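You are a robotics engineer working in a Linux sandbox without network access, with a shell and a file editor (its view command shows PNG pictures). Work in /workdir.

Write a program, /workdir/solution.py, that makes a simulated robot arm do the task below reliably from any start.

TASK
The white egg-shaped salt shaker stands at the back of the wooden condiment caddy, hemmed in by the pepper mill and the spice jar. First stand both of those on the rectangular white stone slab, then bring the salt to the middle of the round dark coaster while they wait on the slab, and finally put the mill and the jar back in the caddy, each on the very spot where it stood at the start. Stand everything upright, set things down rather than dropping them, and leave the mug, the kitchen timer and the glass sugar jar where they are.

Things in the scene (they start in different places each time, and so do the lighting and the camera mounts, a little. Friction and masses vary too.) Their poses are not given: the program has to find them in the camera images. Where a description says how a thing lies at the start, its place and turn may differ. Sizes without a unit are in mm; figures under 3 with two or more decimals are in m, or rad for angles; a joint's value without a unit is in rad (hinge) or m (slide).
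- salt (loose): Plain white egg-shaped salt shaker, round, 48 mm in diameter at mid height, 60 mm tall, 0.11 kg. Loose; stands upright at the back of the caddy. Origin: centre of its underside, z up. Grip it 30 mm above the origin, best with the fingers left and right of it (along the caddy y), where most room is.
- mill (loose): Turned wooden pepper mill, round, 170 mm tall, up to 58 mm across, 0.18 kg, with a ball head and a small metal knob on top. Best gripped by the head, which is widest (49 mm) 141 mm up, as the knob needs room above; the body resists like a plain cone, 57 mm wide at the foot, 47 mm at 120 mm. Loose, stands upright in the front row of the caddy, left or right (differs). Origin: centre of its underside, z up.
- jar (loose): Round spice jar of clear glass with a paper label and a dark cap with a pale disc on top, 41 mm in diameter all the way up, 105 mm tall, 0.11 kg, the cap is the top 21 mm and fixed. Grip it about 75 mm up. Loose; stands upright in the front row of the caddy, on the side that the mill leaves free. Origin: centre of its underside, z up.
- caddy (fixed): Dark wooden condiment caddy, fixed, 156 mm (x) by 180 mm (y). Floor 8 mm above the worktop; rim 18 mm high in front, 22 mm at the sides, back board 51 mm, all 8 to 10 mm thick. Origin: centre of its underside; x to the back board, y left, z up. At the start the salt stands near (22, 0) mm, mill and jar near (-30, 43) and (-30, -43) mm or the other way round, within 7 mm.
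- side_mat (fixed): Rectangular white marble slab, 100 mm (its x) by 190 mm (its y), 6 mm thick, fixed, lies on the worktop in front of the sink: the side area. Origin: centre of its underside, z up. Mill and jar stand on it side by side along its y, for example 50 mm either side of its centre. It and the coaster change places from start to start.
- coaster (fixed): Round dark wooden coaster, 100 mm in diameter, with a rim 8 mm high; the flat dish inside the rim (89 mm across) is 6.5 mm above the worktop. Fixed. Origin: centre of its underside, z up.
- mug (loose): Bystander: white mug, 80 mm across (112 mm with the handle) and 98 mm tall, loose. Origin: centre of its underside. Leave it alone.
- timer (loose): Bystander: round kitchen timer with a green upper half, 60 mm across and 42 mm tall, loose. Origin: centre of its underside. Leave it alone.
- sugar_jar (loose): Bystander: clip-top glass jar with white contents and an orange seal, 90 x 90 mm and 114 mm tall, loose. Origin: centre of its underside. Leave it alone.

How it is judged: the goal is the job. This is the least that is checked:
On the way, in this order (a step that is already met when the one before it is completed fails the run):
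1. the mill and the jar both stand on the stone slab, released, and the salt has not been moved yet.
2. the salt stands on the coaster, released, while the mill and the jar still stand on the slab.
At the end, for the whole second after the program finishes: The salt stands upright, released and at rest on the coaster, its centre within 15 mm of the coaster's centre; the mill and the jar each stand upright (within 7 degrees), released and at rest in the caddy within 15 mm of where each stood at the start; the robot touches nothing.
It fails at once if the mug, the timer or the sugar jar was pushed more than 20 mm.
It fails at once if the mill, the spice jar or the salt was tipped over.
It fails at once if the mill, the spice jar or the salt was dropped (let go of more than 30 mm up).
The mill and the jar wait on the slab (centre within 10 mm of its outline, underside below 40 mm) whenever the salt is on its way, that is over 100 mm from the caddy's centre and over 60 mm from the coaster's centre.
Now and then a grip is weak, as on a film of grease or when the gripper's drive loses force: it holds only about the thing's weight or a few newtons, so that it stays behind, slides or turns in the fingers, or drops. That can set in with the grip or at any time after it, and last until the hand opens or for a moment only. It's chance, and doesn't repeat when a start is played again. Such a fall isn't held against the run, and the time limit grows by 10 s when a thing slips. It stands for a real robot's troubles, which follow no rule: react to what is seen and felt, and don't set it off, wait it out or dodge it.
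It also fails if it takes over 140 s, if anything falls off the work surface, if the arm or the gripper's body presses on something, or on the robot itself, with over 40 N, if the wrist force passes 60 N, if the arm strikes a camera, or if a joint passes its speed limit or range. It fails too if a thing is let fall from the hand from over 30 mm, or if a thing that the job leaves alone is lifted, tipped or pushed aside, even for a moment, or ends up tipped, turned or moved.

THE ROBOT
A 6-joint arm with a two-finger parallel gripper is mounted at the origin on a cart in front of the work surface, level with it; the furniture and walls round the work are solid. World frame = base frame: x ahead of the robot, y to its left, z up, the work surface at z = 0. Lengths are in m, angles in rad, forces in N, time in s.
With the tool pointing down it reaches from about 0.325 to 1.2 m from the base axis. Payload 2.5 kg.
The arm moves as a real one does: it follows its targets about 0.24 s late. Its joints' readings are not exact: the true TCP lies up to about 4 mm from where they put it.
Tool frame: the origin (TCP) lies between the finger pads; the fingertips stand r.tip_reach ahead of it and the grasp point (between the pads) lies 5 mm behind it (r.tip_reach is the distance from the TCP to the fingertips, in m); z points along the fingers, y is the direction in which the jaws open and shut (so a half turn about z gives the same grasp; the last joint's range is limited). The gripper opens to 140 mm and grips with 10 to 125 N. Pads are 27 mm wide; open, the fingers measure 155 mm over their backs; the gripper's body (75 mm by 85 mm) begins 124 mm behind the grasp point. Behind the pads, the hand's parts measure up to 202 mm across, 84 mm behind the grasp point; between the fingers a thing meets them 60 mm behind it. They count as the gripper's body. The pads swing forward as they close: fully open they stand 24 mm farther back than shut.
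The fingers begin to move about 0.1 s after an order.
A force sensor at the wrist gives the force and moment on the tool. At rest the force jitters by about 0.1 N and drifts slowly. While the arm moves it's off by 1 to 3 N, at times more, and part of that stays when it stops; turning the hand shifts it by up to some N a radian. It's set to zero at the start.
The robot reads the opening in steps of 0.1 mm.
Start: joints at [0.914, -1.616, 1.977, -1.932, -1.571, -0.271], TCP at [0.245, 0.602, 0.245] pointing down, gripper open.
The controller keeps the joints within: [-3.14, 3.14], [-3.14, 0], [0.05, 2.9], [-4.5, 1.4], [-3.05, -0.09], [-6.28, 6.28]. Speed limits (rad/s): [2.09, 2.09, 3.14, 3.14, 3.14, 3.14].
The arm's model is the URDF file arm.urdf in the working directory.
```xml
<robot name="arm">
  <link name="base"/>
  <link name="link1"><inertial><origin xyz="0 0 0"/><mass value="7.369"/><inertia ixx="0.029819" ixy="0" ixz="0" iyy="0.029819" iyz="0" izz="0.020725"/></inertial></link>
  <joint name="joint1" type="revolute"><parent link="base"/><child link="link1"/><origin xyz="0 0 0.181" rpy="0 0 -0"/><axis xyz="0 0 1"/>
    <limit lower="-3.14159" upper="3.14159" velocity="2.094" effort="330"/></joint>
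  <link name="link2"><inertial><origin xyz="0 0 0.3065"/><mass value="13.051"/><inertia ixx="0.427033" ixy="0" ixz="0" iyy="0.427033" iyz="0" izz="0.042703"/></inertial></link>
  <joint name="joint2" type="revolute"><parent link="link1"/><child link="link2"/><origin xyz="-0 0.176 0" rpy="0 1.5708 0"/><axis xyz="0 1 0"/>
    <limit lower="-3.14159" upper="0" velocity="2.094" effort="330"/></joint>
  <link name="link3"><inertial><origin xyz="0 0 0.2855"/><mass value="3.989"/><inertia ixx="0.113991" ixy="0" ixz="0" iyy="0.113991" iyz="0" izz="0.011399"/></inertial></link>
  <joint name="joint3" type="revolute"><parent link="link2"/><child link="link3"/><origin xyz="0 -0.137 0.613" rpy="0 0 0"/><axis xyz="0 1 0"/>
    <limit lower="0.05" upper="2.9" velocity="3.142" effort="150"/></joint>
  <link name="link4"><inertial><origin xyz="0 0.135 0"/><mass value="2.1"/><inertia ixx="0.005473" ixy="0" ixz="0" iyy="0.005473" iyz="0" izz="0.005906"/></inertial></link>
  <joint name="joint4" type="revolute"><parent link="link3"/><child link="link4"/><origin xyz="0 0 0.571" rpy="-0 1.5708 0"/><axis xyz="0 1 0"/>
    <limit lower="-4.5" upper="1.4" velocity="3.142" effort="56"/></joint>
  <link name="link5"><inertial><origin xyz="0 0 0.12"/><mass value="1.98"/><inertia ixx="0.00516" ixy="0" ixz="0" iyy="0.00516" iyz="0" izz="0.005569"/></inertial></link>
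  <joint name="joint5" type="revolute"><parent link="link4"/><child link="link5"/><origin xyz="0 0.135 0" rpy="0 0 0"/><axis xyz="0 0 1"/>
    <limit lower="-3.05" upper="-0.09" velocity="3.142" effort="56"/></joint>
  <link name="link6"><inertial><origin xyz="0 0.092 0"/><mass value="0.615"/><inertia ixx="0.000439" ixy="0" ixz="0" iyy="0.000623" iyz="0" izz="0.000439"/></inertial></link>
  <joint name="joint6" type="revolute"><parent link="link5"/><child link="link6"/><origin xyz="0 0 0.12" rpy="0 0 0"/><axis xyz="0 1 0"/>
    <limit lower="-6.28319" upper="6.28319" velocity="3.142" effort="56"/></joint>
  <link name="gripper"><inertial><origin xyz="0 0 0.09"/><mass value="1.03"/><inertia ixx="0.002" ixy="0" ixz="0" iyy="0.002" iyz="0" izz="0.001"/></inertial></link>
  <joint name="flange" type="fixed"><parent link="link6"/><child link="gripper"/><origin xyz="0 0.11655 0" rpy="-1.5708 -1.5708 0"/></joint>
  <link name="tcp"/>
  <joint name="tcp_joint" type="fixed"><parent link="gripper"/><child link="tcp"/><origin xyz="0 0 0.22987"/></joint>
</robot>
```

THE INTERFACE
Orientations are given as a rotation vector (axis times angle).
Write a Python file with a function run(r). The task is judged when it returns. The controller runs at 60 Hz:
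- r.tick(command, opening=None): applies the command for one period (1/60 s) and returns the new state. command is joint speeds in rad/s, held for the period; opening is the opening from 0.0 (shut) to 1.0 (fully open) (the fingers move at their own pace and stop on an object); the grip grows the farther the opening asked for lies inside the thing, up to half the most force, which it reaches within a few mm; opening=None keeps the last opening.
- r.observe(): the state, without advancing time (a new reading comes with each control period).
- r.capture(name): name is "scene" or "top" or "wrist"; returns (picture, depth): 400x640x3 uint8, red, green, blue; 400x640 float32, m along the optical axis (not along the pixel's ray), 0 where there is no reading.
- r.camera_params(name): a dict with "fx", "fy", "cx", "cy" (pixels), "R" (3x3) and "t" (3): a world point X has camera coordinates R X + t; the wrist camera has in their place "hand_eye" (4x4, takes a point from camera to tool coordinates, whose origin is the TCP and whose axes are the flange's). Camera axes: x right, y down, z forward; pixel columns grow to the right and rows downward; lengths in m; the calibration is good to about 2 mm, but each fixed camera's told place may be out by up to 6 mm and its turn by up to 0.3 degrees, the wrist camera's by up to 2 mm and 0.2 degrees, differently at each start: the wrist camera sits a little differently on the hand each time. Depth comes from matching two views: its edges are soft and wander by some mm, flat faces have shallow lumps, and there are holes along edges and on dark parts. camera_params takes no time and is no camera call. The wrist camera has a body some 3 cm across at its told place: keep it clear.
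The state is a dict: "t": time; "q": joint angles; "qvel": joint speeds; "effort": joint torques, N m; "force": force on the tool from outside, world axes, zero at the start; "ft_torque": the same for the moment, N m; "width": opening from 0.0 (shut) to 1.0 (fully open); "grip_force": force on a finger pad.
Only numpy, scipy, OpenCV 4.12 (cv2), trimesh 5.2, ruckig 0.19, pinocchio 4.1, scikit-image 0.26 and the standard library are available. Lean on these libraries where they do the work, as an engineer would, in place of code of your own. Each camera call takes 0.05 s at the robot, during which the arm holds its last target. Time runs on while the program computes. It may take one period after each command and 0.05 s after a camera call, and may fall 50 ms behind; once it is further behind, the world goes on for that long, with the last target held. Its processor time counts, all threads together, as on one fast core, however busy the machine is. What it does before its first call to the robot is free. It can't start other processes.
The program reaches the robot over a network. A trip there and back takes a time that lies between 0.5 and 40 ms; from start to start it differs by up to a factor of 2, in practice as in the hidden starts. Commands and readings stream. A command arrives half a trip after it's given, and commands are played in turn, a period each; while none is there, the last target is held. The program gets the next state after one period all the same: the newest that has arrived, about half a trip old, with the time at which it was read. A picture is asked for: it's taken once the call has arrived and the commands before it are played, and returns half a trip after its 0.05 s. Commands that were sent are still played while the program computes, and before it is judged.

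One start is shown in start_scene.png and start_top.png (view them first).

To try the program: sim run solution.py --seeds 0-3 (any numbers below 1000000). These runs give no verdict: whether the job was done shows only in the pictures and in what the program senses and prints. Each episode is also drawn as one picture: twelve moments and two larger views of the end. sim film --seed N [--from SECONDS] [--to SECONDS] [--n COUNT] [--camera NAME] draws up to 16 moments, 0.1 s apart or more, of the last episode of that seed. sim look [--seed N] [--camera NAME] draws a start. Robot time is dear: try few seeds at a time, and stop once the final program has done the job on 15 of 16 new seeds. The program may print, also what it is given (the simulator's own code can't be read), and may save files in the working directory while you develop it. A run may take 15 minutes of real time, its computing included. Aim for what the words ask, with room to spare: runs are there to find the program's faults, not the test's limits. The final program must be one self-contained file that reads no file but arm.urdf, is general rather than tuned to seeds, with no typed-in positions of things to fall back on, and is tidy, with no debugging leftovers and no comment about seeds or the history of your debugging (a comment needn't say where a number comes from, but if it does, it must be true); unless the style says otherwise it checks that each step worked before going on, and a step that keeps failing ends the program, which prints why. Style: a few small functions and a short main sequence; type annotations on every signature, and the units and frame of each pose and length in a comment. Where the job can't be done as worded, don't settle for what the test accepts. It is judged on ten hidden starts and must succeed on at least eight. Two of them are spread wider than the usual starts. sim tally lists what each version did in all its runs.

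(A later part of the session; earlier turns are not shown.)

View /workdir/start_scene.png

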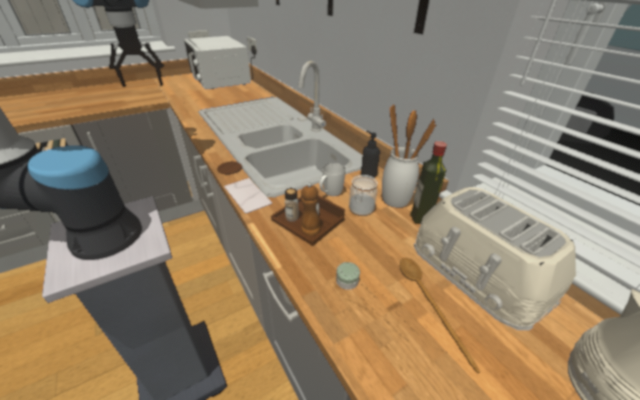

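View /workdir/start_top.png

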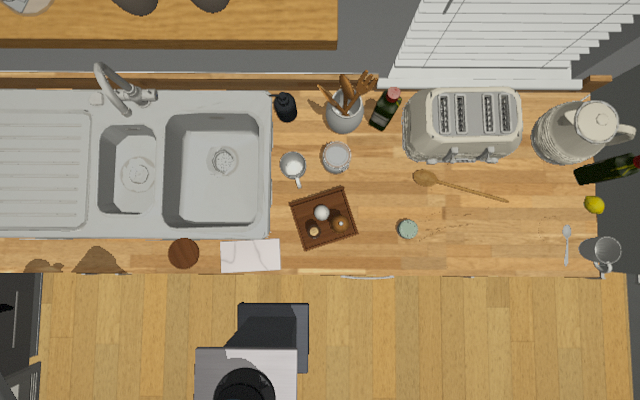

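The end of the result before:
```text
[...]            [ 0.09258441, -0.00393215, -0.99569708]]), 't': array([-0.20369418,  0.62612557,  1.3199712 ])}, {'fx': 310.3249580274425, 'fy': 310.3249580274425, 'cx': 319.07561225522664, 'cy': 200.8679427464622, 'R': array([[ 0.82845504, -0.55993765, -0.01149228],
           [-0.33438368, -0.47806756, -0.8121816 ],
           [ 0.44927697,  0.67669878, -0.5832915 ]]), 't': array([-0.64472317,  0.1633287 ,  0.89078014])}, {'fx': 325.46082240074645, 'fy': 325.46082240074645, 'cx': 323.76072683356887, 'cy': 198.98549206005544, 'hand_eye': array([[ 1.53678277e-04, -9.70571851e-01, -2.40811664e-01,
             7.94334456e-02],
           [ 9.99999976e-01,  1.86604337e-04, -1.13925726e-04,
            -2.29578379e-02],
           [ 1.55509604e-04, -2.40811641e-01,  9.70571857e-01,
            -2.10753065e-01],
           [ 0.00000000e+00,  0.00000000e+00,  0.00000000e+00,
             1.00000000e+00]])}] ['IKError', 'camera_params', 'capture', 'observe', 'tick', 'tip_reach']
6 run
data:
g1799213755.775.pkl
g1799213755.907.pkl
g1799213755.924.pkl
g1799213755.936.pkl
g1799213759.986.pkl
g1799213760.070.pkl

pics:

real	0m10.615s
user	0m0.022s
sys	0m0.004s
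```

```bash
cd /workdir; cat > v.py <<'E'
import pickle,glob,numpy as np,cv2
rows=[]
for f in sorted(glob.glob('data/g*.pkl')):
    d=pickle.load(open(f,'rb'))
    (im,dp),p=d['top']
    v,u=np.mgrid[:400,:640]
    X=(np.stack([(u-p['cx'])/p['fx']*dp,(v-p['cy'])/p['fy']*dp,dp],-1)-p['t'])@p['R']
    z=cv2.applyColorMap(np.clip((X[...,2]+.02)/.2*255,0,255).astype(np.uint8),cv2.COLORMAP_TURBO); z[dp==0]=0
    c=np.s_[120:300,130:450]
    rows.append(cv2.resize(np.hstack([im[c][...,::-1],z[c]]),None,fx=1.6,fy=1.6))
    print(-p['R'].T@p['t'], -d['scene'][1]['R'].T@d['scene'][1]['t'])
cv2.imwrite('pics/a.png',np.hstack([np.vstack(rows[:3]),np.vstack(rows[3:])]))
cv2.imwrite('pics/w.png',d['wrist'][0][0][...,::-1])
E
python v.py
```

View /workdir/pics/a.png

View /workdir/pics/w.png

```text
[ 0.50672479 -0.21662716  1.37498971] [ 0.1769639  -0.91367221  0.65215289]
[ 0.5219751  -0.21705328  1.36990662] [ 0.18651688 -0.90199607  0.6564169 ]
[ 0.52067664 -0.198412    1.3506045 ] [ 0.18162886 -0.91337224  0.64356073]
[ 0.52045287 -0.20910259  1.34612074] [ 0.19779996 -0.8949874   0.64622987]
[ 0.49706206 -0.21071134  1.37272668] [ 0.18853161 -0.88571246  0.6448277 ]
[ 0.52264294 -0.21089587  1.34271848] [ 0.19300504 -0.89118643  0.66788481]
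```

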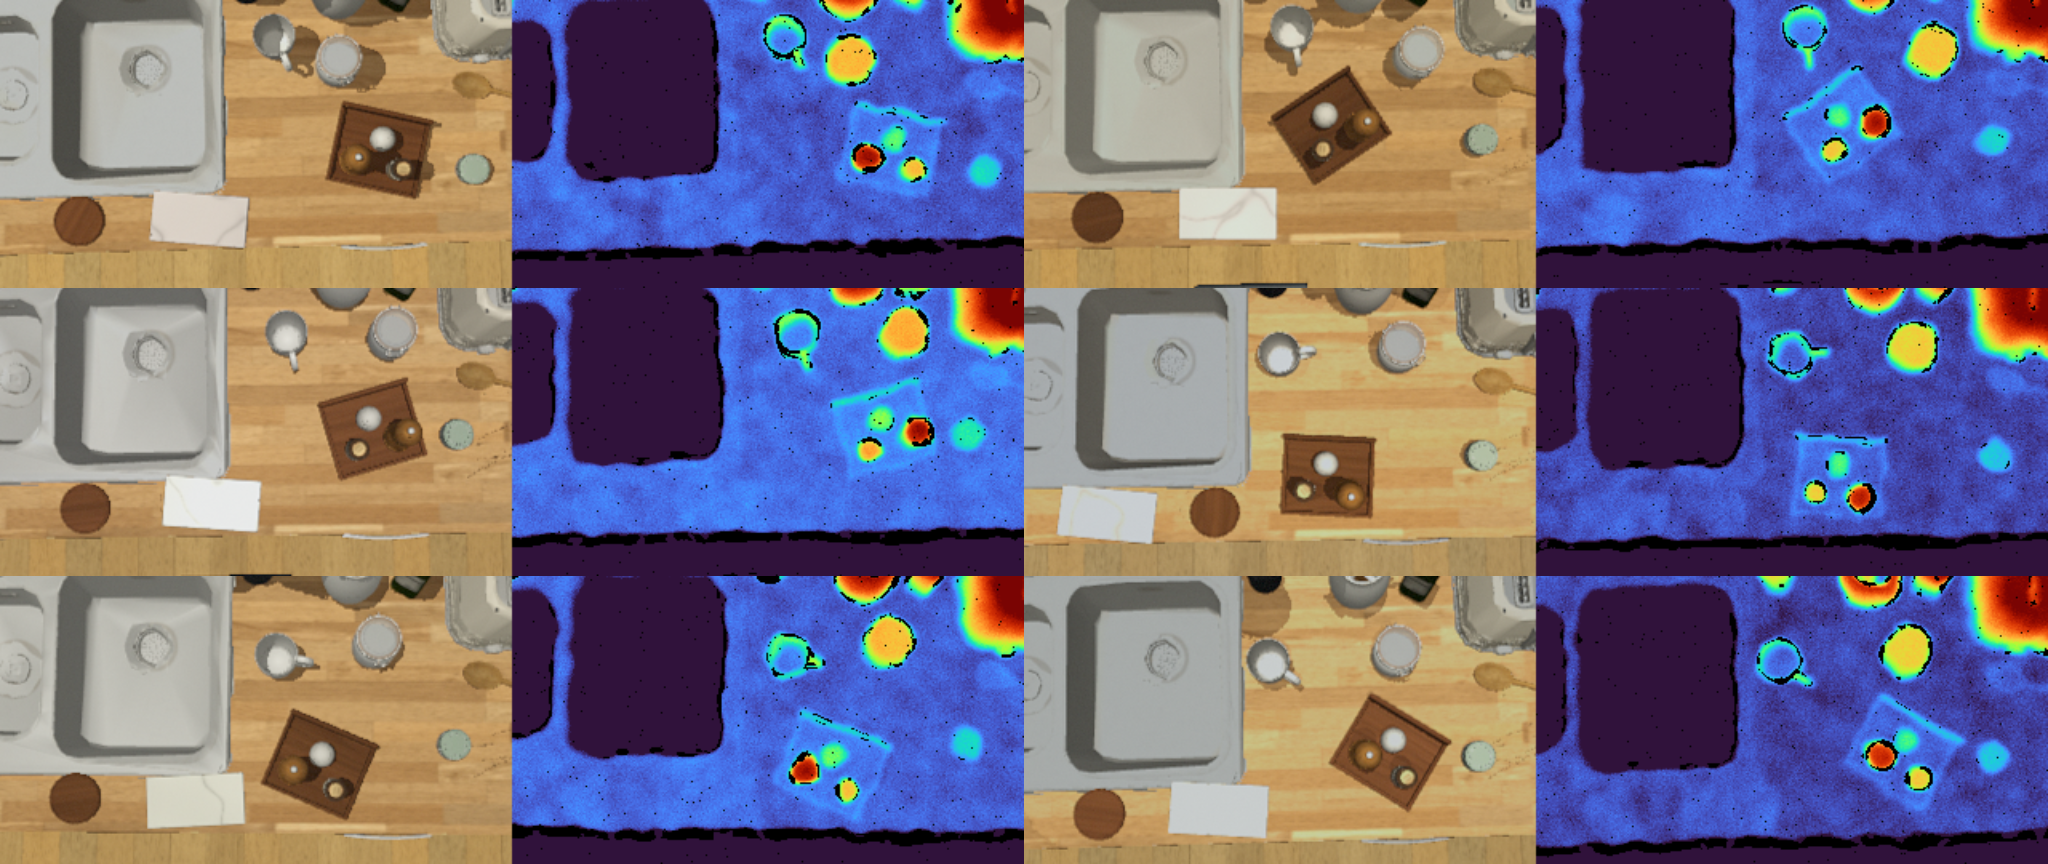

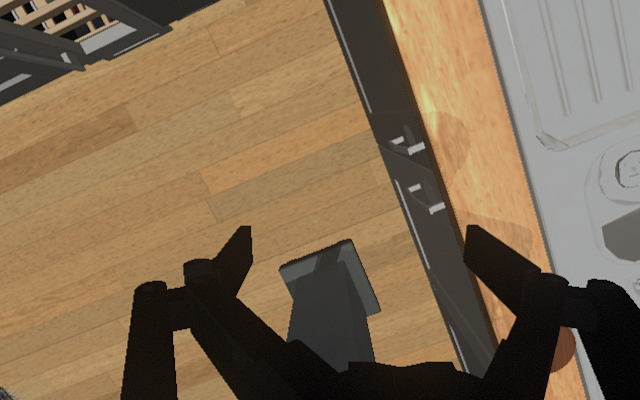

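```bash
cd /workdir; cat > v2.py <<'E'
import pickle,glob,numpy as np,cv2
rows=[]
for f in sorted(glob.glob('data/g*.pkl')):
    d=pickle.load(open(f,'rb'))
    (im,dp),p=d['top']
    xs=np.arange(.25,1.0,.0025); ys=np.arange(-.7,.6,.0025)
    G=np.stack(np.meshgrid(xs,ys,[.006],indexing='ij'),-1)[:,:,0]
    C=G@p['R'].T+p['t']; u=(C[...,0]/C[...,2]*p['fx']+p['cx']).astype('f4'); v=(C[...,1]/C[...,2]*p['fy']+p['cy']).astype('f4')
    o=cv2.remap(im,u,v,cv2.INTER_LINEAR).astype(float)+1
    gr=o[...,1]/o[...,0]; br=o[...,2]/o[...,0]
    g=lambda a,l,h: cv2.applyColorMap(np.clip((a-l)/(h-l)*255,0,255).astype('u1'),cv2.COLORMAP_TURBO)
    rows.append(np.hstack([(o-1).astype('u1')[::-1,::-1,::-1],g(gr,.4,1)[::-1,::-1],g(br,.2,1)[::-1,::-1]]))
cv2.imwrite('pics/a.png',np.vstack(rows[:5]))
import pinocchio as pin
m=pin.buildModelFromUrdf('arm.urdf');D=m.createData();pin.framesForwardKinematics(m,D,d['s']['q']);print(D.oMf[m.getFrameId('tcp')])
E
python v2.py
```

View /workdir/pics/a.png

```text
  R =
    0.376303     0.926497  4.06821e-06
    0.926497    -0.376303 -5.84582e-06
-3.88525e-06  5.96899e-06           -1
  p = 0.244613 0.602231 0.245204
```

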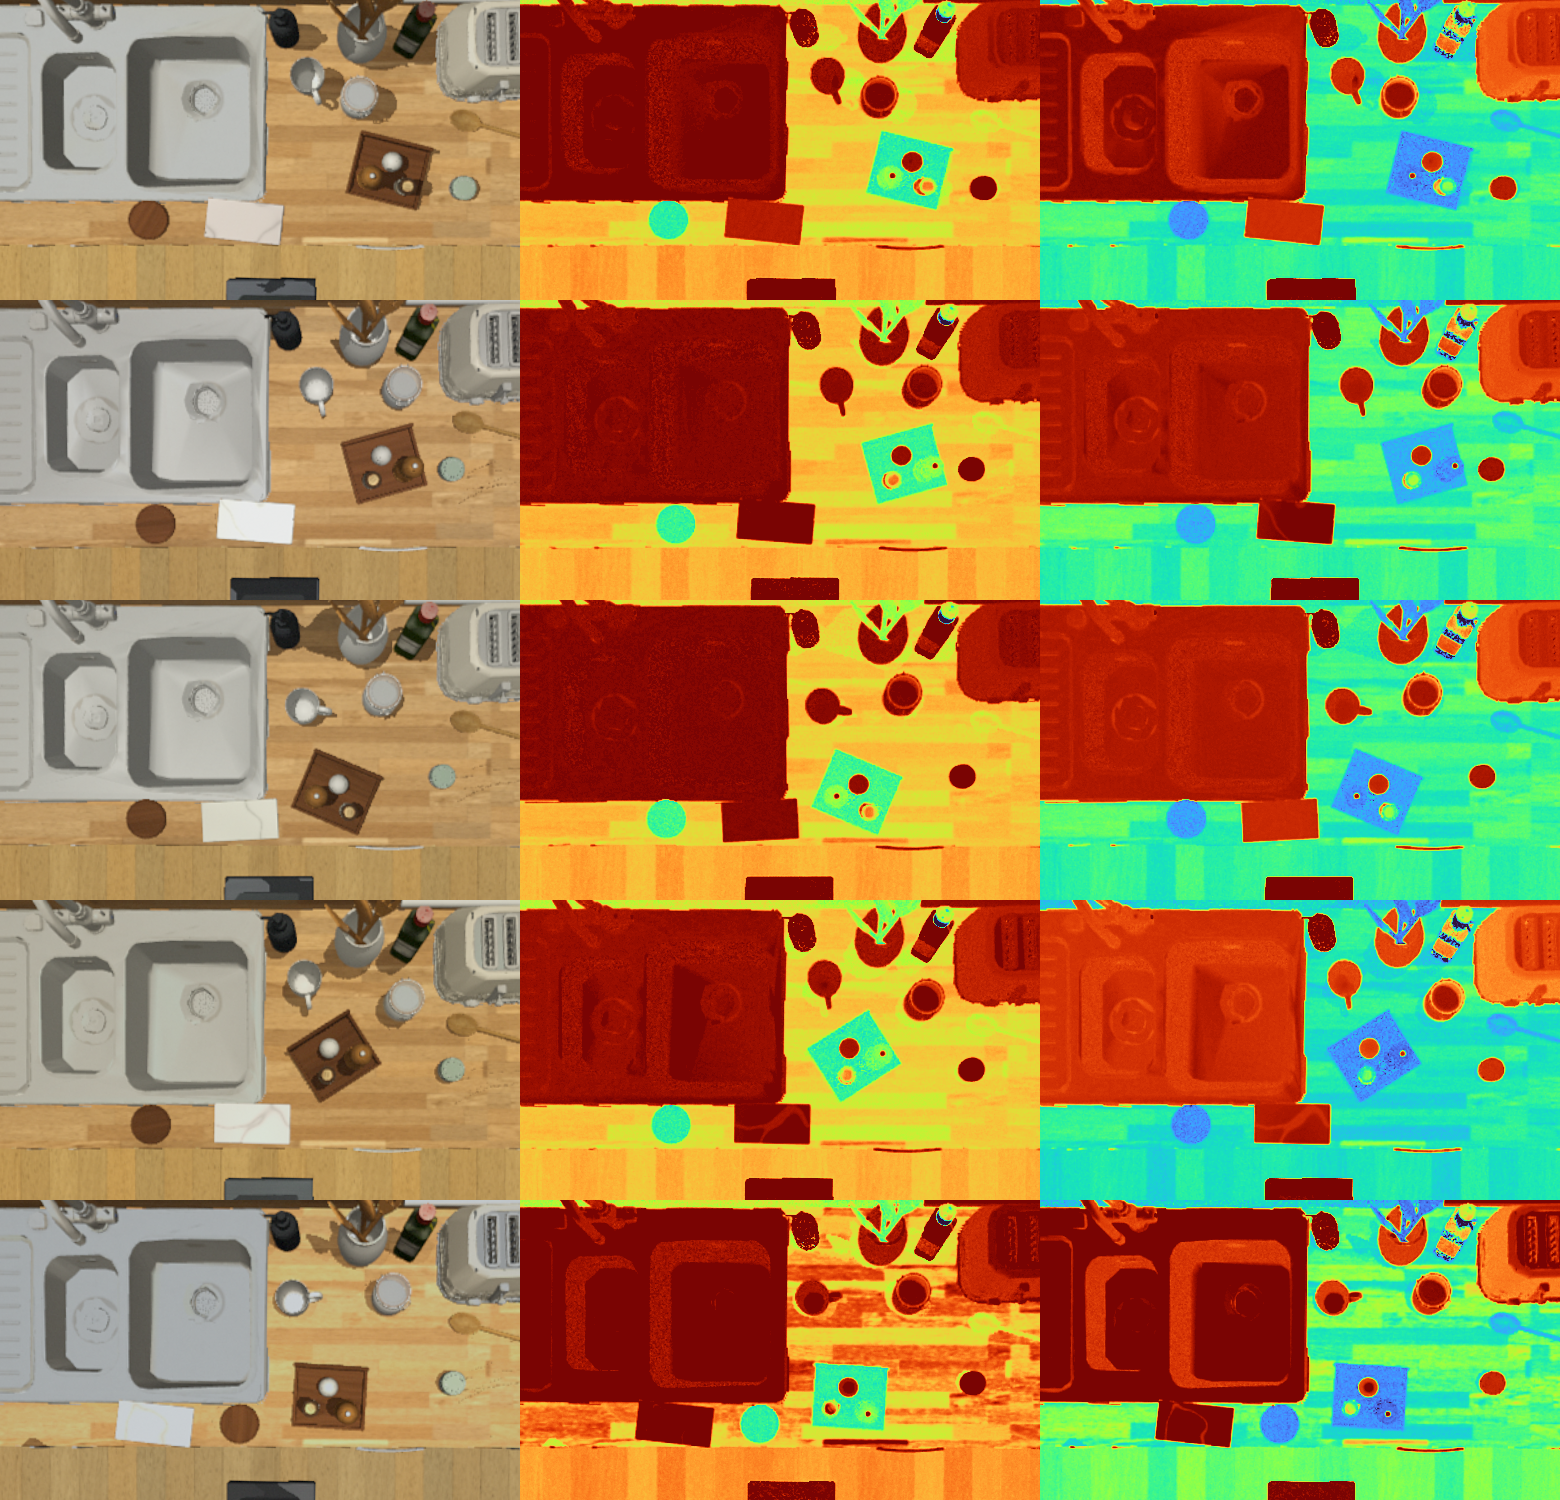

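```bash
cd /workdir; cat > base.py <<'E'
from __future__ import annotations
import cv2, numpy as np, pinocchio as pin
from typing import Any, Callable
from scipy.optimize import least_squares
from scipy.spatial.transform import Rotation
cv2.setNumThreads(1)
DT=1/60
def down(p,yaw):
    c,s=np.cos(yaw),np.sin(yaw)
    return pin.SE3(np.array([[c,s,0],[s,-c,0],[0,0,-1.]]),np.array(p,float))
class Arm:
    def __init__(self,r):
        self.r=r; self.model=pin.buildModelFromUrdf('arm.urdf'); self.data=self.model.createData(); self.tcp=self.model.getFrameId('tcp')
        self.state=r.observe(); self.q=self.state['q'].copy(); self.log=[]; self.opening=1.
    def fk(self,q):
        pin.framesForwardKinematics(self.model,self.data,q); return self.data.oMf[self.tcp].copy()
    def ik(self,T):
        q=self.q.copy()
        for _ in range(3):
            q+=np.linalg.solve(pin.computeFrameJacobian(self.model,self.data,q,self.tcp),pin.log6(self.fk(q).actInv(T)).vector)
        return q
    def step(self,q):
        v=np.clip((q-self.q)/DT,-1.8,1.8); self.q=self.q+v*DT; self.state=self.r.tick(v,self.opening)
        s=self.state; self.log.append(np.r_[s['t'],self.fk(self.q).translation,self.fk(s['q']).translation,s['force'],s['width'],s['grip_force'],s['ft_torque']])
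    def hold(self,t):
        for _ in range(round(t/DT)): self.step(self.q)
    def move(self,T,speed=.3):
        A=self.fk(self.q); d=T.translation-A.translation; w=pin.log3(A.rotation.T@T.rotation)
        dur=max(1.875*np.linalg.norm(d)/speed,1.875*np.linalg.norm(w)/1.5,.4); n=int(dur/DT)
        for i in range(1,n+1):
            u=i/n; s=u**3*(10-15*u+6*u*u)
            self.step(self.ik(pin.SE3(A.rotation@pin.exp3(w*s),A.translation+d*s)))
    def shot(self,name):
        im,dp=self.r.capture(name); p=self.r.camera_params(name)
        if name=='wrist':
            self.state=self.r.observe()
            T=np.linalg.inv(self.fk(self.state['q']).homogeneous@p['hand_eye']); p=dict(p,R=T[:3,:3],t=T[:3,3],tcp=self.fk(self.state['q']).homogeneous)
        return im,dp,p
def cloud(v):
    im,dp,p=v; r,c=np.mgrid[:400,:640]
    return (np.stack([(c-p['cx'])/p['fx']*dp,(r-p['cy'])/p['fy']*dp,dp],-1)-p['t'])@p['R']
def coarse(v):
    im,dp,p=v; X=cloud(v); f=im.astype('f4')+1
    m=((f[...,1]/f[...,0]<.66)&(np.abs(X[...,2])<.06)&(dp>0)).astype('u1')
    m=cv2.morphologyEx(m,cv2.MORPH_CLOSE,np.ones((3,3)))
    n,l,st,_=cv2.connectedComponentsWithStats(m); o=np.argsort(-st[1:,4])[:2]+1
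    return [cv2.minAreaRect(X[l==i][:,:2].astype('f4')) for i in o]
E
cat base.py - > ex1.py <<'E'
import pickle,time
def run(r):
    a=Arm(r); top=a.shot('top'); cad,co=coarse(top); print(cad,co)
    V={'top':top}
    a.move(down([.42,.16,.2],0)); a.hold(.6); V['strip']=a.shot('wrist')
    c=np.array(cad[0]); yaw=np.radians((cad[2]+45)%90-45); ex=np.array([np.cos(yaw),np.sin(yaw)])
    a.move(down([*(c-.07*ex),.24],yaw)); a.hold(.6); V['cad']=a.shot('wrist')
    a.move(down([*(c-.03*ex),.21],yaw+1.5)); a.hold(.6); V['cad2']=a.shot('wrist')
    a.opening=.55
    a.move(down([*(c-.03*ex),.21],yaw+3)); a.hold(.6); V['cad3']=a.shot('wrist')
    a.opening=0; a.hold(1.5); V['shut']=a.shot('wrist')
    V['log']=np.array(a.log)
    pickle.dump(V,open(f"data/e{time.time():.3f}.pkl","wb"))
E
sim run ex1.py --seeds 0-1
cat > v3.py <<'E'
from base import *
import pickle,glob
rows=[]
for f in sorted(glob.glob('data/e*.pkl'))[:1]:
    V=pickle.load(open(f,'rb'))
    for k in ('strip','cad','cad2','cad3'):
        X=cloud(V[k]); z=cv2.applyColorMap(np.clip((X[...,2]+.02)/.22*255,0,255).astype(np.uint8),cv2.COLORMAP_TURBO); z[V[k][1]==0]=0
        rows.append(np.hstack([V[k][0][...,::-1],z]))
cv2.imwrite('pics/a.png',np.vstack(rows))
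E
python v3.py; python -c "import matplotlib"
```

View /workdir/pics/a.png

```text
seed 0: ran (14.77 s)
  peaks (forces smoothed over 0.04 s; joint_speed as a share of its limit): {'wrist_N': 0.6, 'joint_speed': 0.45}
  printed:
    ((0.5189695954322815, -0.24316275119781494), (0.1793932467699051, 0.1564575731754303), 67.09272003173828) ((0.4623015522956848, 0.03872613608837128), (0.09335028380155563, 0.47943127155303955), 2.811025381088257)
seed 1: ran (15.17 s)
  peaks (forces smoothed over 0.04 s; joint_speed as a share of its limit): {'wrist_N': 0.51, 'joint_speed': 0.45}
  printed:
    ((0.6078199148178101, -0.2364761084318161), (0.15719041228294373, 0.18000948429107666), 32.298099517822266) ((0.45428693294525146, 0.02736648917198181), (0.0942973643541336, 0.48196500539779663), 4.561863422393799)
seed 0 drawn, picture: /workdir/pics/film_8_0.png
seed 1 drawn, picture: /workdir/pics/film_8_1.png
2 run
Traceback (most recent call last):
  File "<string>", line 1, in <module>
    import matplotlib
ModuleNotFoundError: No module named 'matplotlib'
```

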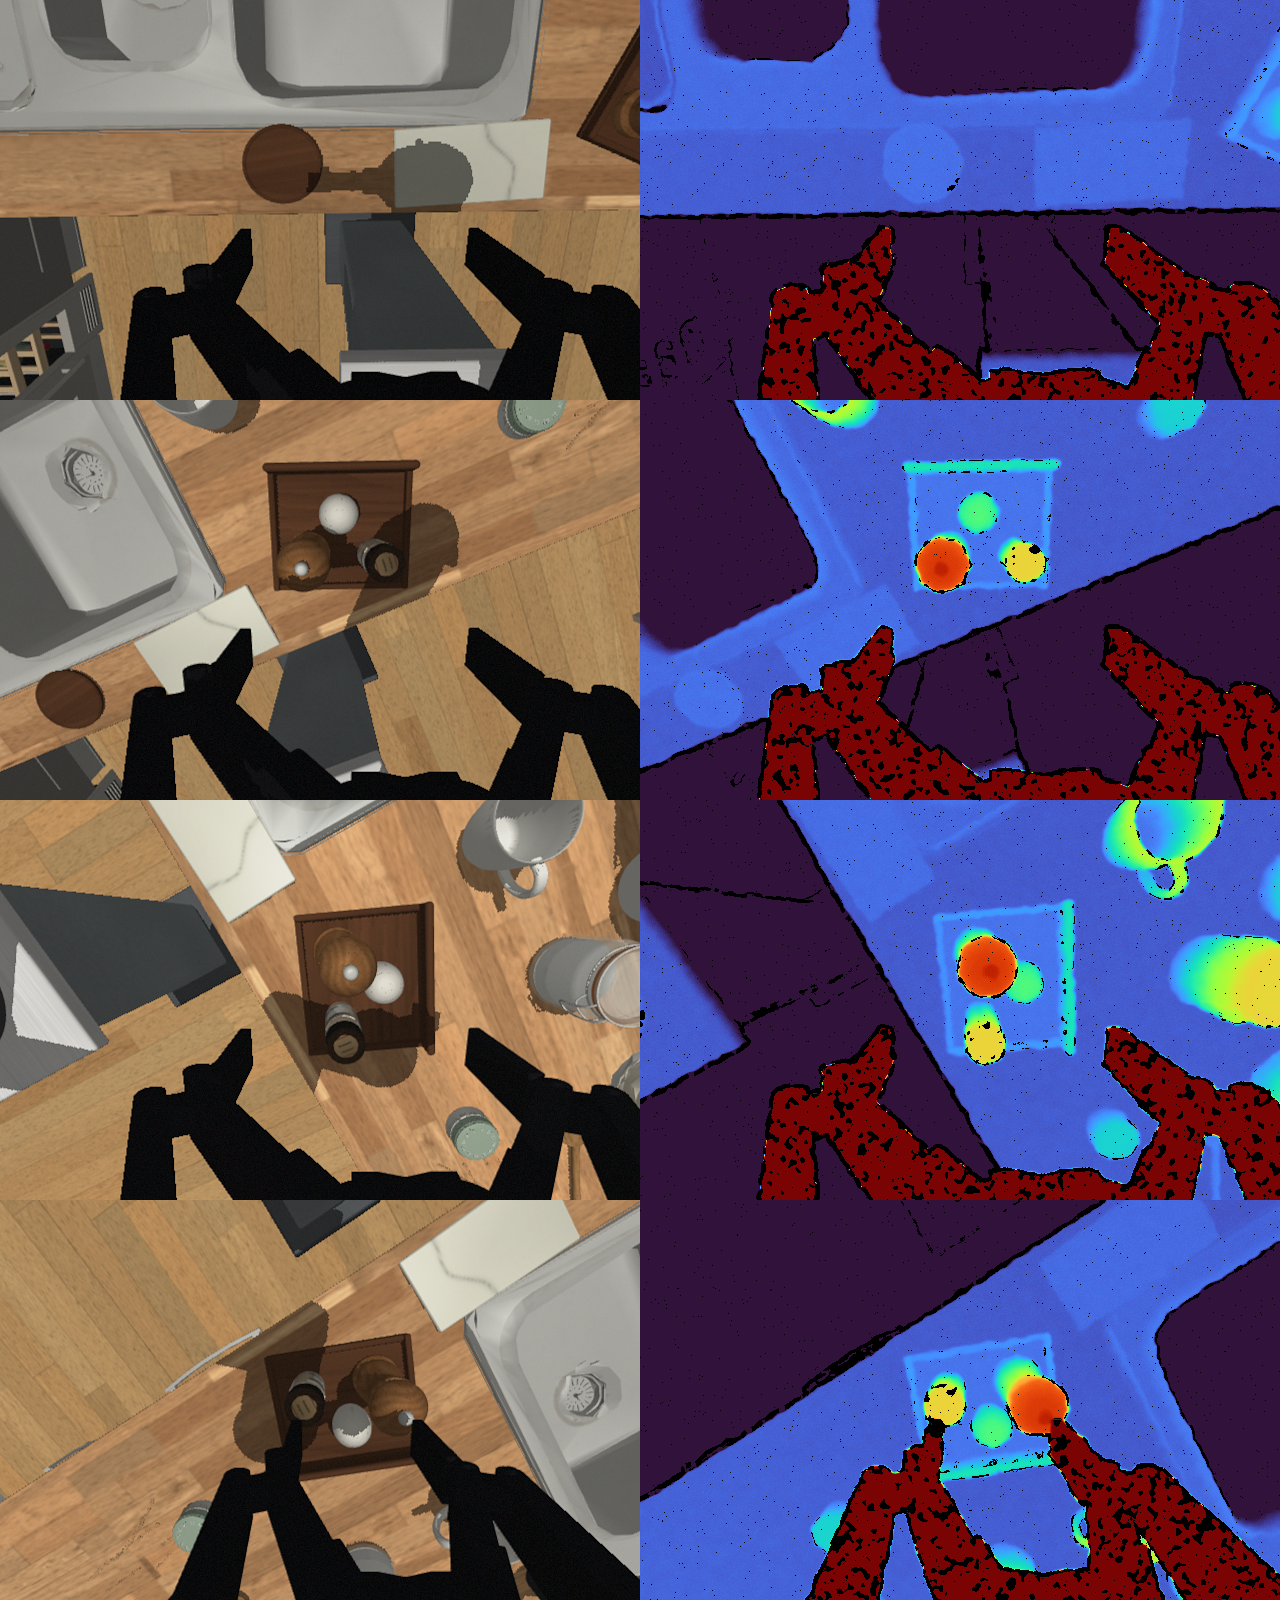

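```bash
cd /workdir; cat > v4.py <<'E'
from base import *
import pickle,glob
img=np.full((2*800,3*400,3),255,'u1')
for j,f in enumerate(sorted(glob.glob('data/e*.pkl'))):
    V=pickle.load(open(f,'rb')); c=np.array(coarse(V['top'])[0][0])
    X0=cloud(V['cad'])[V['cad'][1]>0]; X0=X0[np.linalg.norm(X0[:,:2]-c,axis=1)<.09]
    g={}; g['mill']=X0[(X0[:,2]>.15)&(X0[:,2]<.19)][:,:2].mean(0)
    Y=X0[np.linalg.norm(X0[:,:2]-g['mill'],axis=1)>.04]; g['jar']=Y[(Y[:,2]>.105)&(Y[:,2]<.13)][:,:2].mean(0)
    Y=Y[np.linalg.norm(Y[:,:2]-g['jar'],axis=1)>.035]; g['salt']=np.median(Y[(Y[:,2]>.058)&(Y[:,2]<.08)][:,:2],0)
    for i,(n,h) in enumerate((('mill',.148),('jar',.103),('salt',.05))):
        for k,col in (('top',(200,200,200)),('cad',(255,0,0)),('cad2',(0,150,0)),('cad3',(0,0,255))):
            X=cloud(V[k])[V[k][1]>0]; X=X[(np.linalg.norm(X[:,:2]-g[n],axis=1)<.04)&(X[:,2]<.185)]
            T=X[(X[:,2]>h)&(X[:,2]<h+.035)&(np.linalg.norm(X[:,:2]-g[n],axis=1)<.032)]
            cc,rr=cv2.minEnclosingCircle(T[:,:2].astype('f4'))
            print(n,k,np.round(T[:,:2].mean(0)*1e3,1),np.round(np.array(cc)*1e3,1),round(rr*1e3,1),round(np.percentile(T[:,2],98)*1e3,1), 'floor',np.round(np.percentile(X[:,2],5)*1e3,1))
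            if k=='top':continue
            r=np.linalg.norm(X[:,:2]-cc,axis=1)
            for a,b in zip(r,X[:,2]): cv2.circle(img,(int(i*400+20+a*4000),int(j*800+780-b*4000)),1,col,-1)
for j in range(2):
  for z in range(0,190,10): cv2.line(img,(0,j*800+780-z*4),(1200,j*800+780-z*4),(220,220,220)); cv2.putText(img,str(z-0),(250,j*800+780-z*4),0,.4,(0,0,0))
for i in range(3):
  for x in range(0,50,10): cv2.line(img,(i*400+20+x*4,0),(i*400+20+x*4,1600),(220,220,220))
cv2.imwrite('pics/a.png',img)
L=V['log']; np.set_printoptions(precision=4,suppress=True,linewidth=200); print(L[::12,:12])
cv2.imwrite('pics/w.png',V['shut'][0][...,::-1])
X=cloud(V['shut'])[V['shut'][1]>0]; T=V['shut'][2]['tcp']; X=(X-T[:3,3])@T[:3,:3]; F=X[(X[:,2]<.02)&(X[:,2]>-.03)]; print(np.percentile(F,[2,50,98],axis=0))
E
python v4.py
```

View /workdir/pics/a.png

```text
mill top [ 507.3 -192.2] [ 508.1 -191.4] 19.4 176.2 floor 10.8
mill cad [ 507.7 -192.8] [ 505.5 -190.9] 24.1 180.3 floor 10.6
mill cad2 [ 506.3 -191.6] [ 506.  -194.6] 24.7 179.9 floor 10.4
mill cad3 [ 501.8 -194.5] [ 511.6 -194.7] 27.6 180.3 floor 10.4
jar top [ 472.2 -269.5] [ 471.8 -267.9] 13.4 115.2 floor 4.8
jar cad [ 470.8 -266.2] [ 469.6 -268.3] 20.8 117.2 floor 9.8
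jar cad2 [ 470.7 -267.4] [ 468.9 -270.4] 22.1 117.6 floor 10.0
jar cad3 [ 471.6 -268.2] [ 472.7 -271.1] 21.8 118.1 floor 10.0
salt top [ 534.8 -242.8] [ 534.6 -243.3] 22.0 72.3 floor 5.8
salt cad [ 536.8 -242.8] [ 536.1 -243.4] 22.7 71.3 floor 9.9
salt cad2 [ 536.3 -244.1] [ 532.9 -240.6] 28.3 72.6 floor 10.0
salt cad3 [ 533.1 -245.5] [ 536.7 -240.4] 29.3 71.0 floor 10.2
mill top [ 600.6 -289.1] [ 601.5 -290.1] 19.2 172.5 floor 8.1
mill cad [ 607.  -293.2] [ 607.7 -298. ] 24.5 180.5 floor 11.7
mill cad2 [ 603.9 -295.3] [ 608.2 -301. ] 25.0 180.8 floor 11.5
mill cad3 [ 603.9 -302.9] [ 611.8 -300.1] 24.4 180.8 floor 11.3
jar top [ 557.7 -214.3] [ 554.9 -217.2] 16.5 112.6 floor 4.9
jar cad [ 562.2 -222.4] [ 561.  -223.8] 20.3 118.2 floor 10.7
jar cad2 [ 561.6 -224.6] [ 563.4 -225.5] 21.0 118.2 floor 10.6
jar cad3 [ 565.1 -227.1] [ 566.4 -224.1] 21.6 118.1 floor 10.7
salt top [ 620.8 -226.9] [ 622.1 -227.4] 17.9 68.0 floor 4.5
salt cad [ 628.2 -227. ] [ 628.6 -227.7] 22.9 71.9 floor 10.8
salt cad2 [ 626.2 -229.8] [ 630.5 -230.8] 24.4 71.8 floor 10.9
salt cad3 [ 630.  -233.2] [ 627.9 -226.9] 30.9 72.0 floor 10.9
[[ 0.075   0.2446  0.6022  0.2452  0.2446  0.6022  0.2452  0.1709  0.0399 -0.0859  1.0003  0.    ]
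 [ 0.275   0.2452  0.6007  0.245   0.2447  0.6022  0.2452 -0.1042 -0.0199 -0.286   1.0003  0.    ]
 [ 0.475   0.2484  0.5926  0.2442  0.2453  0.6005  0.245  -0.0142  0.5868  0.1175  1.0003  0.    ]
 [ 0.675   0.2557  0.5743  0.2423  0.2482  0.5932  0.2443 -0.5621  0.7187 -0.3004  1.0003  0.    ]
 [ 0.875   0.2674  0.5447  0.2393  0.2548  0.5769  0.2426 -0.5431  0.5266 -0.0117  1.0003  0.    ]
 [ 1.075   0.2834  0.5045  0.2352  0.2658  0.5499  0.2401 -0.7861  1.1478  0.3986  1.0003  0.    ]
 [ 1.275   0.3027  0.4558  0.2302  0.2811  0.5125  0.2364  0.0115  1.1438  0.6979  1.0003  0.    ]
 [ 1.475   0.324   0.4019  0.2247  0.3     0.4662  0.2318  0.4329  1.2183  0.2995  1.0003  0.    ]
 [ 1.675   0.346   0.3465  0.2191  0.321   0.4142  0.2265 -1.393   0.8233  0.1293  1.0003  0.    ]
 [ 1.875   0.367   0.2936  0.2137  0.3428  0.3599  0.2209  0.1055  0.7816  1.1788  1.0003  0.    ]
 [ 2.075   0.3856  0.2468  0.2089  0.3636  0.3072  0.2154  0.5327  0.2063 -0.12    1.0003  0.    ]
 [ 2.275   0.4005  0.2091  0.205   0.3822  0.2596  0.2103  0.8539  0.1529  0.7032  1.0003  0.    ]
 [ 2.475   0.4111  0.1823  0.2023  0.3973  0.2203  0.2062 -0.0167 -0.4607 -0.3103  1.0003  0.    ]
 [ 2.675   0.4173  0.1668  0.2007  0.4084  0.191   0.2032  0.2253 -0.343   0.5517  1.0003  0.    ]
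 [ 2.875   0.4197  0.1607  0.2001  0.4153  0.1726  0.2013 -0.2975  0.2445 -0.1403  1.0003  0.    ]
 [ 3.075   0.42    0.16    0.2     0.4186  0.1637  0.2004 -0.4199 -0.1531 -0.021   1.0003  0.    ]
 [ 3.275   0.42    0.16    0.2     0.4197  0.1609  0.2001 -0.1465  0.1672 -0.1054  1.0003  0.    ]
 [ 3.475   0.42    0.16    0.2     0.4199  0.1602  0.2    -0.14    0.1502  0.0354  1.0003  0.    ]
 [ 3.75    0.42    0.16    0.2     0.42    0.16    0.2    -0.1486  0.3192 -0.0852  1.0003  0.    ]
 [ 3.95    0.4206  0.1579  0.2002  0.42    0.1599  0.2    -0.3957  0.2716 -0.1137  1.0003  0.    ]
 [ 4.15    0.4236  0.1478  0.2011  0.4207  0.1576  0.2002 -0.2756  0.409  -0.0026  1.0003  0.    ]
 [ 4.35    0.43    0.1263  0.2031  0.4234  0.1487  0.201  -0.5417  0.706   0.3667  1.0003  0.    ]
 [ 4.55    0.44    0.0926  0.2062  0.4292  0.1296  0.2028  0.3432  0.8571  0.5232  1.0003  0.    ]
 [ 4.75    0.4532  0.0479  0.2103  0.4387  0.099   0.2056 -0.0561  0.875   0.4317  1.0003  0.    ]
 [ 4.95    0.4689 -0.0049  0.2152  0.4516  0.0575  0.2095 -1.0948 -0.2303 -0.2533  1.0003  0.    ]
 [ 5.15    0.4857 -0.0617  0.2204  0.4669  0.0076  0.2142 -0.3275 -0.0866  0.4356  1.0003  0.    ]
 [ 5.35    0.5025 -0.1182  0.2256  0.4834 -0.0473  0.2194 -0.5689 -0.8747  0.0552  1.0003  0.    ]
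 [ 5.55    0.5178 -0.1699  0.2304  0.4999 -0.1031  0.2247  0.5365 -0.2575  0.5904  1.0003  0.    ]
 [ 5.75    0.5306 -0.2129  0.2344  0.515  -0.1553  0.2296  0.0605  1.3486 -0.4989  1.0003  0.    ]
 [ 5.95    0.54   -0.2447  0.2373  0.5278 -0.2001  0.2336 -0.8913 -0.0679 -0.5565  1.0003  0.    ]
 [ 6.15    0.5458 -0.2641  0.2391  0.5376 -0.2345  0.2366  0.1679 -0.0454 -0.0291  1.0003  0.    ]
 [ 6.35    0.5482 -0.2725  0.2399  0.5439 -0.2571  0.2386 -0.3781 -0.5292 -0.466   1.0003  0.    ]
 [ 6.55    0.5487 -0.2739  0.24    0.5472 -0.2687  0.2396  0.0224  0.308   0.2136  1.0003  0.    ]
 [ 6.75    0.5487 -0.2739  0.24    0.5483 -0.2726  0.2399 -0.0173  0.1841  0.1548  1.0003  0.    ]
 [ 6.95    0.5487 -0.2739  0.24    0.5486 -0.2736  0.24   -0.1068  0.3782 -0.106   1.0003  0.    ]
 [ 7.15    0.5487 -0.2739  0.24    0.5486 -0.2738  0.24   -0.0398  0.1732  0.1797  1.0003  0.    ]
 [ 7.4167  0.549  -0.2737  0.2397  0.5487 -0.2738  0.24   -0.3381  0.0562 -0.0862  1.0003  0.    ]
 [ 7.6167  0.551  -0.2724  0.2379  0.5491 -0.2736  0.2396 -0.5623  0.2722 -0.2438  1.0003  0.    ]
 [ 7.8167  0.5552 -0.2698  0.2342  0.5508 -0.2725  0.2381 -0.7859  0.0648  1.0489  1.0003  0.    ]
 [ 8.0167  0.5611 -0.266   0.229   0.5545 -0.2702  0.2348 -0.5324  0.494   0.8679  1.0003  0.    ]
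 [ 8.2167  0.5678 -0.2618  0.223   0.5599 -0.2668  0.2301  0.0113  0.6618 -0.7792  1.0003  0.    ]
 [ 8.4167  0.5741 -0.2578  0.2174  0.5663 -0.2628  0.2244  0.201   0.0437  0.9362  1.0003  0.    ]
 [ 8.6167  0.579  -0.2547  0.2131  0.5725 -0.2589  0.2189  0.1972  0.7253 -0.5598  1.0003  0.    ]
 [ 8.8167  0.5817 -0.253   0.2107  0.5775 -0.2557  0.2144  0.1542 -0.3518  0.1544  1.0003  0.    ]
 [ 9.0167  0.5824 -0.2525  0.21    0.5806 -0.2537  0.2116  0.1255 -0.0014 -0.4056  1.0003  0.    ]
 [ 9.2167  0.5825 -0.2525  0.21    0.582  -0.2528  0.2104  0.3205  0.3435  0.3545  1.0003  0.    ]
 [ 9.4167  0.5825 -0.2525  0.21    0.5824 -0.2526  0.2101  0.0299  0.4867  0.0823  1.0003  0.    ]
 [ 9.6167  0.5825 -0.2525  0.21    0.5824 -0.2525  0.21    0.1307  0.5423  0.2153  1.0003  0.    ]
 [ 9.8917  0.5825 -0.2525  0.21    0.5825 -0.2525  0.21    0.4463  0.2013  0.0405  0.9832  0.    ]
 [10.0917  0.5825 -0.2525  0.21    0.5825 -0.2525  0.21    0.369   0.4044 -0.0608  0.6318  0.    ]
 [10.2917  0.5825 -0.2525  0.21    0.5825 -0.2525  0.21    0.7962  0.0015  0.185   0.5501  0.    ]
 [10.4917  0.5825 -0.2525  0.21    0.5825 -0.2525  0.21    0.4184  0.1405 -0.1052  0.5501  0.    ]
 [10.6917  0.5825 -0.2525  0.21    0.5825 -0.2525  0.21   -0.0602 -0.1255  0.0735  0.5501  0.    ]
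 [10.8917  0.5825 -0.2525  0.21    0.5825 -0.2525  0.21   -0.1439  0.7869 -0.1433  0.5501  0.    ]
 [11.0917  0.5825 -0.2525  0.21    0.5825 -0.2525  0.21   -0.6161 -0.0391  0.3238  0.5501  0.    ]
 [11.2917  0.5825 -0.2525  0.21    0.5825 -0.2525  0.21   -0.0016  0.8322  0.2855  0.5501  0.    ]
 [11.4917  0.5825 -0.2525  0.21    0.5825 -0.2525  0.21   -0.0678  0.4958 -0.1986  0.5501  0.    ]
 [11.6917  0.5825 -0.2525  0.21    0.5825 -0.2525  0.21   -0.4427  0.5718 -0.2176  0.5501  0.    ]
 [11.8917  0.5825 -0.2525  0.21    0.5825 -0.2525  0.21   -0.0312  0.5914  0.1348  0.5501  0.    ]
 [12.0917  0.5825 -0.2525  0.21    0.5825 -0.2525  0.21    0.0117  0.4369  0.111   0.5501  0.    ]
 [12.3583  0.5825 -0.2525  0.21    0.5825 -0.2525  0.21   -0.083   0.7873  0.0991  0.5501  0.    ]
 [12.5583  0.5825 -0.2525  0.21    0.5825 -0.2525  0.21   -0.003   0.5074 -0.0841  0.3011  0.    ]
 [12.7583  0.5825 -0.2525  0.21    0.5825 -0.2525  0.21   -0.1546  0.7774  0.1236  0.0009  0.    ]
 [12.9583  0.5825 -0.2525  0.21    0.5825 -0.2525  0.21   -0.1615  0.4542  0.2247  0.      0.    ]
 [13.1583  0.5825 -0.2525  0.21    0.5825 -0.2525  0.21   -0.3737  0.4097  0.1367  0.      0.    ]
 [13.3583  0.5825 -0.2525  0.21    0.5825 -0.2525  0.21   -0.1678  0.4619  0.2643  0.      0.    ]
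 [13.5583  0.5825 -0.2525  0.21    0.5825 -0.2525  0.21   -0.1959  0.6059  0.2311  0.      0.    ]
 [13.7583  0.5825 -0.2525  0.21    0.5825 -0.2525  0.21   -0.405   0.5324  0.3154  0.      0.    ]]
[[-0.0882 -0.0546 -0.0294]
 [ 0.0112 -0.0028 -0.012 ]
 [ 0.0127  0.0604  0.017 ]]
```

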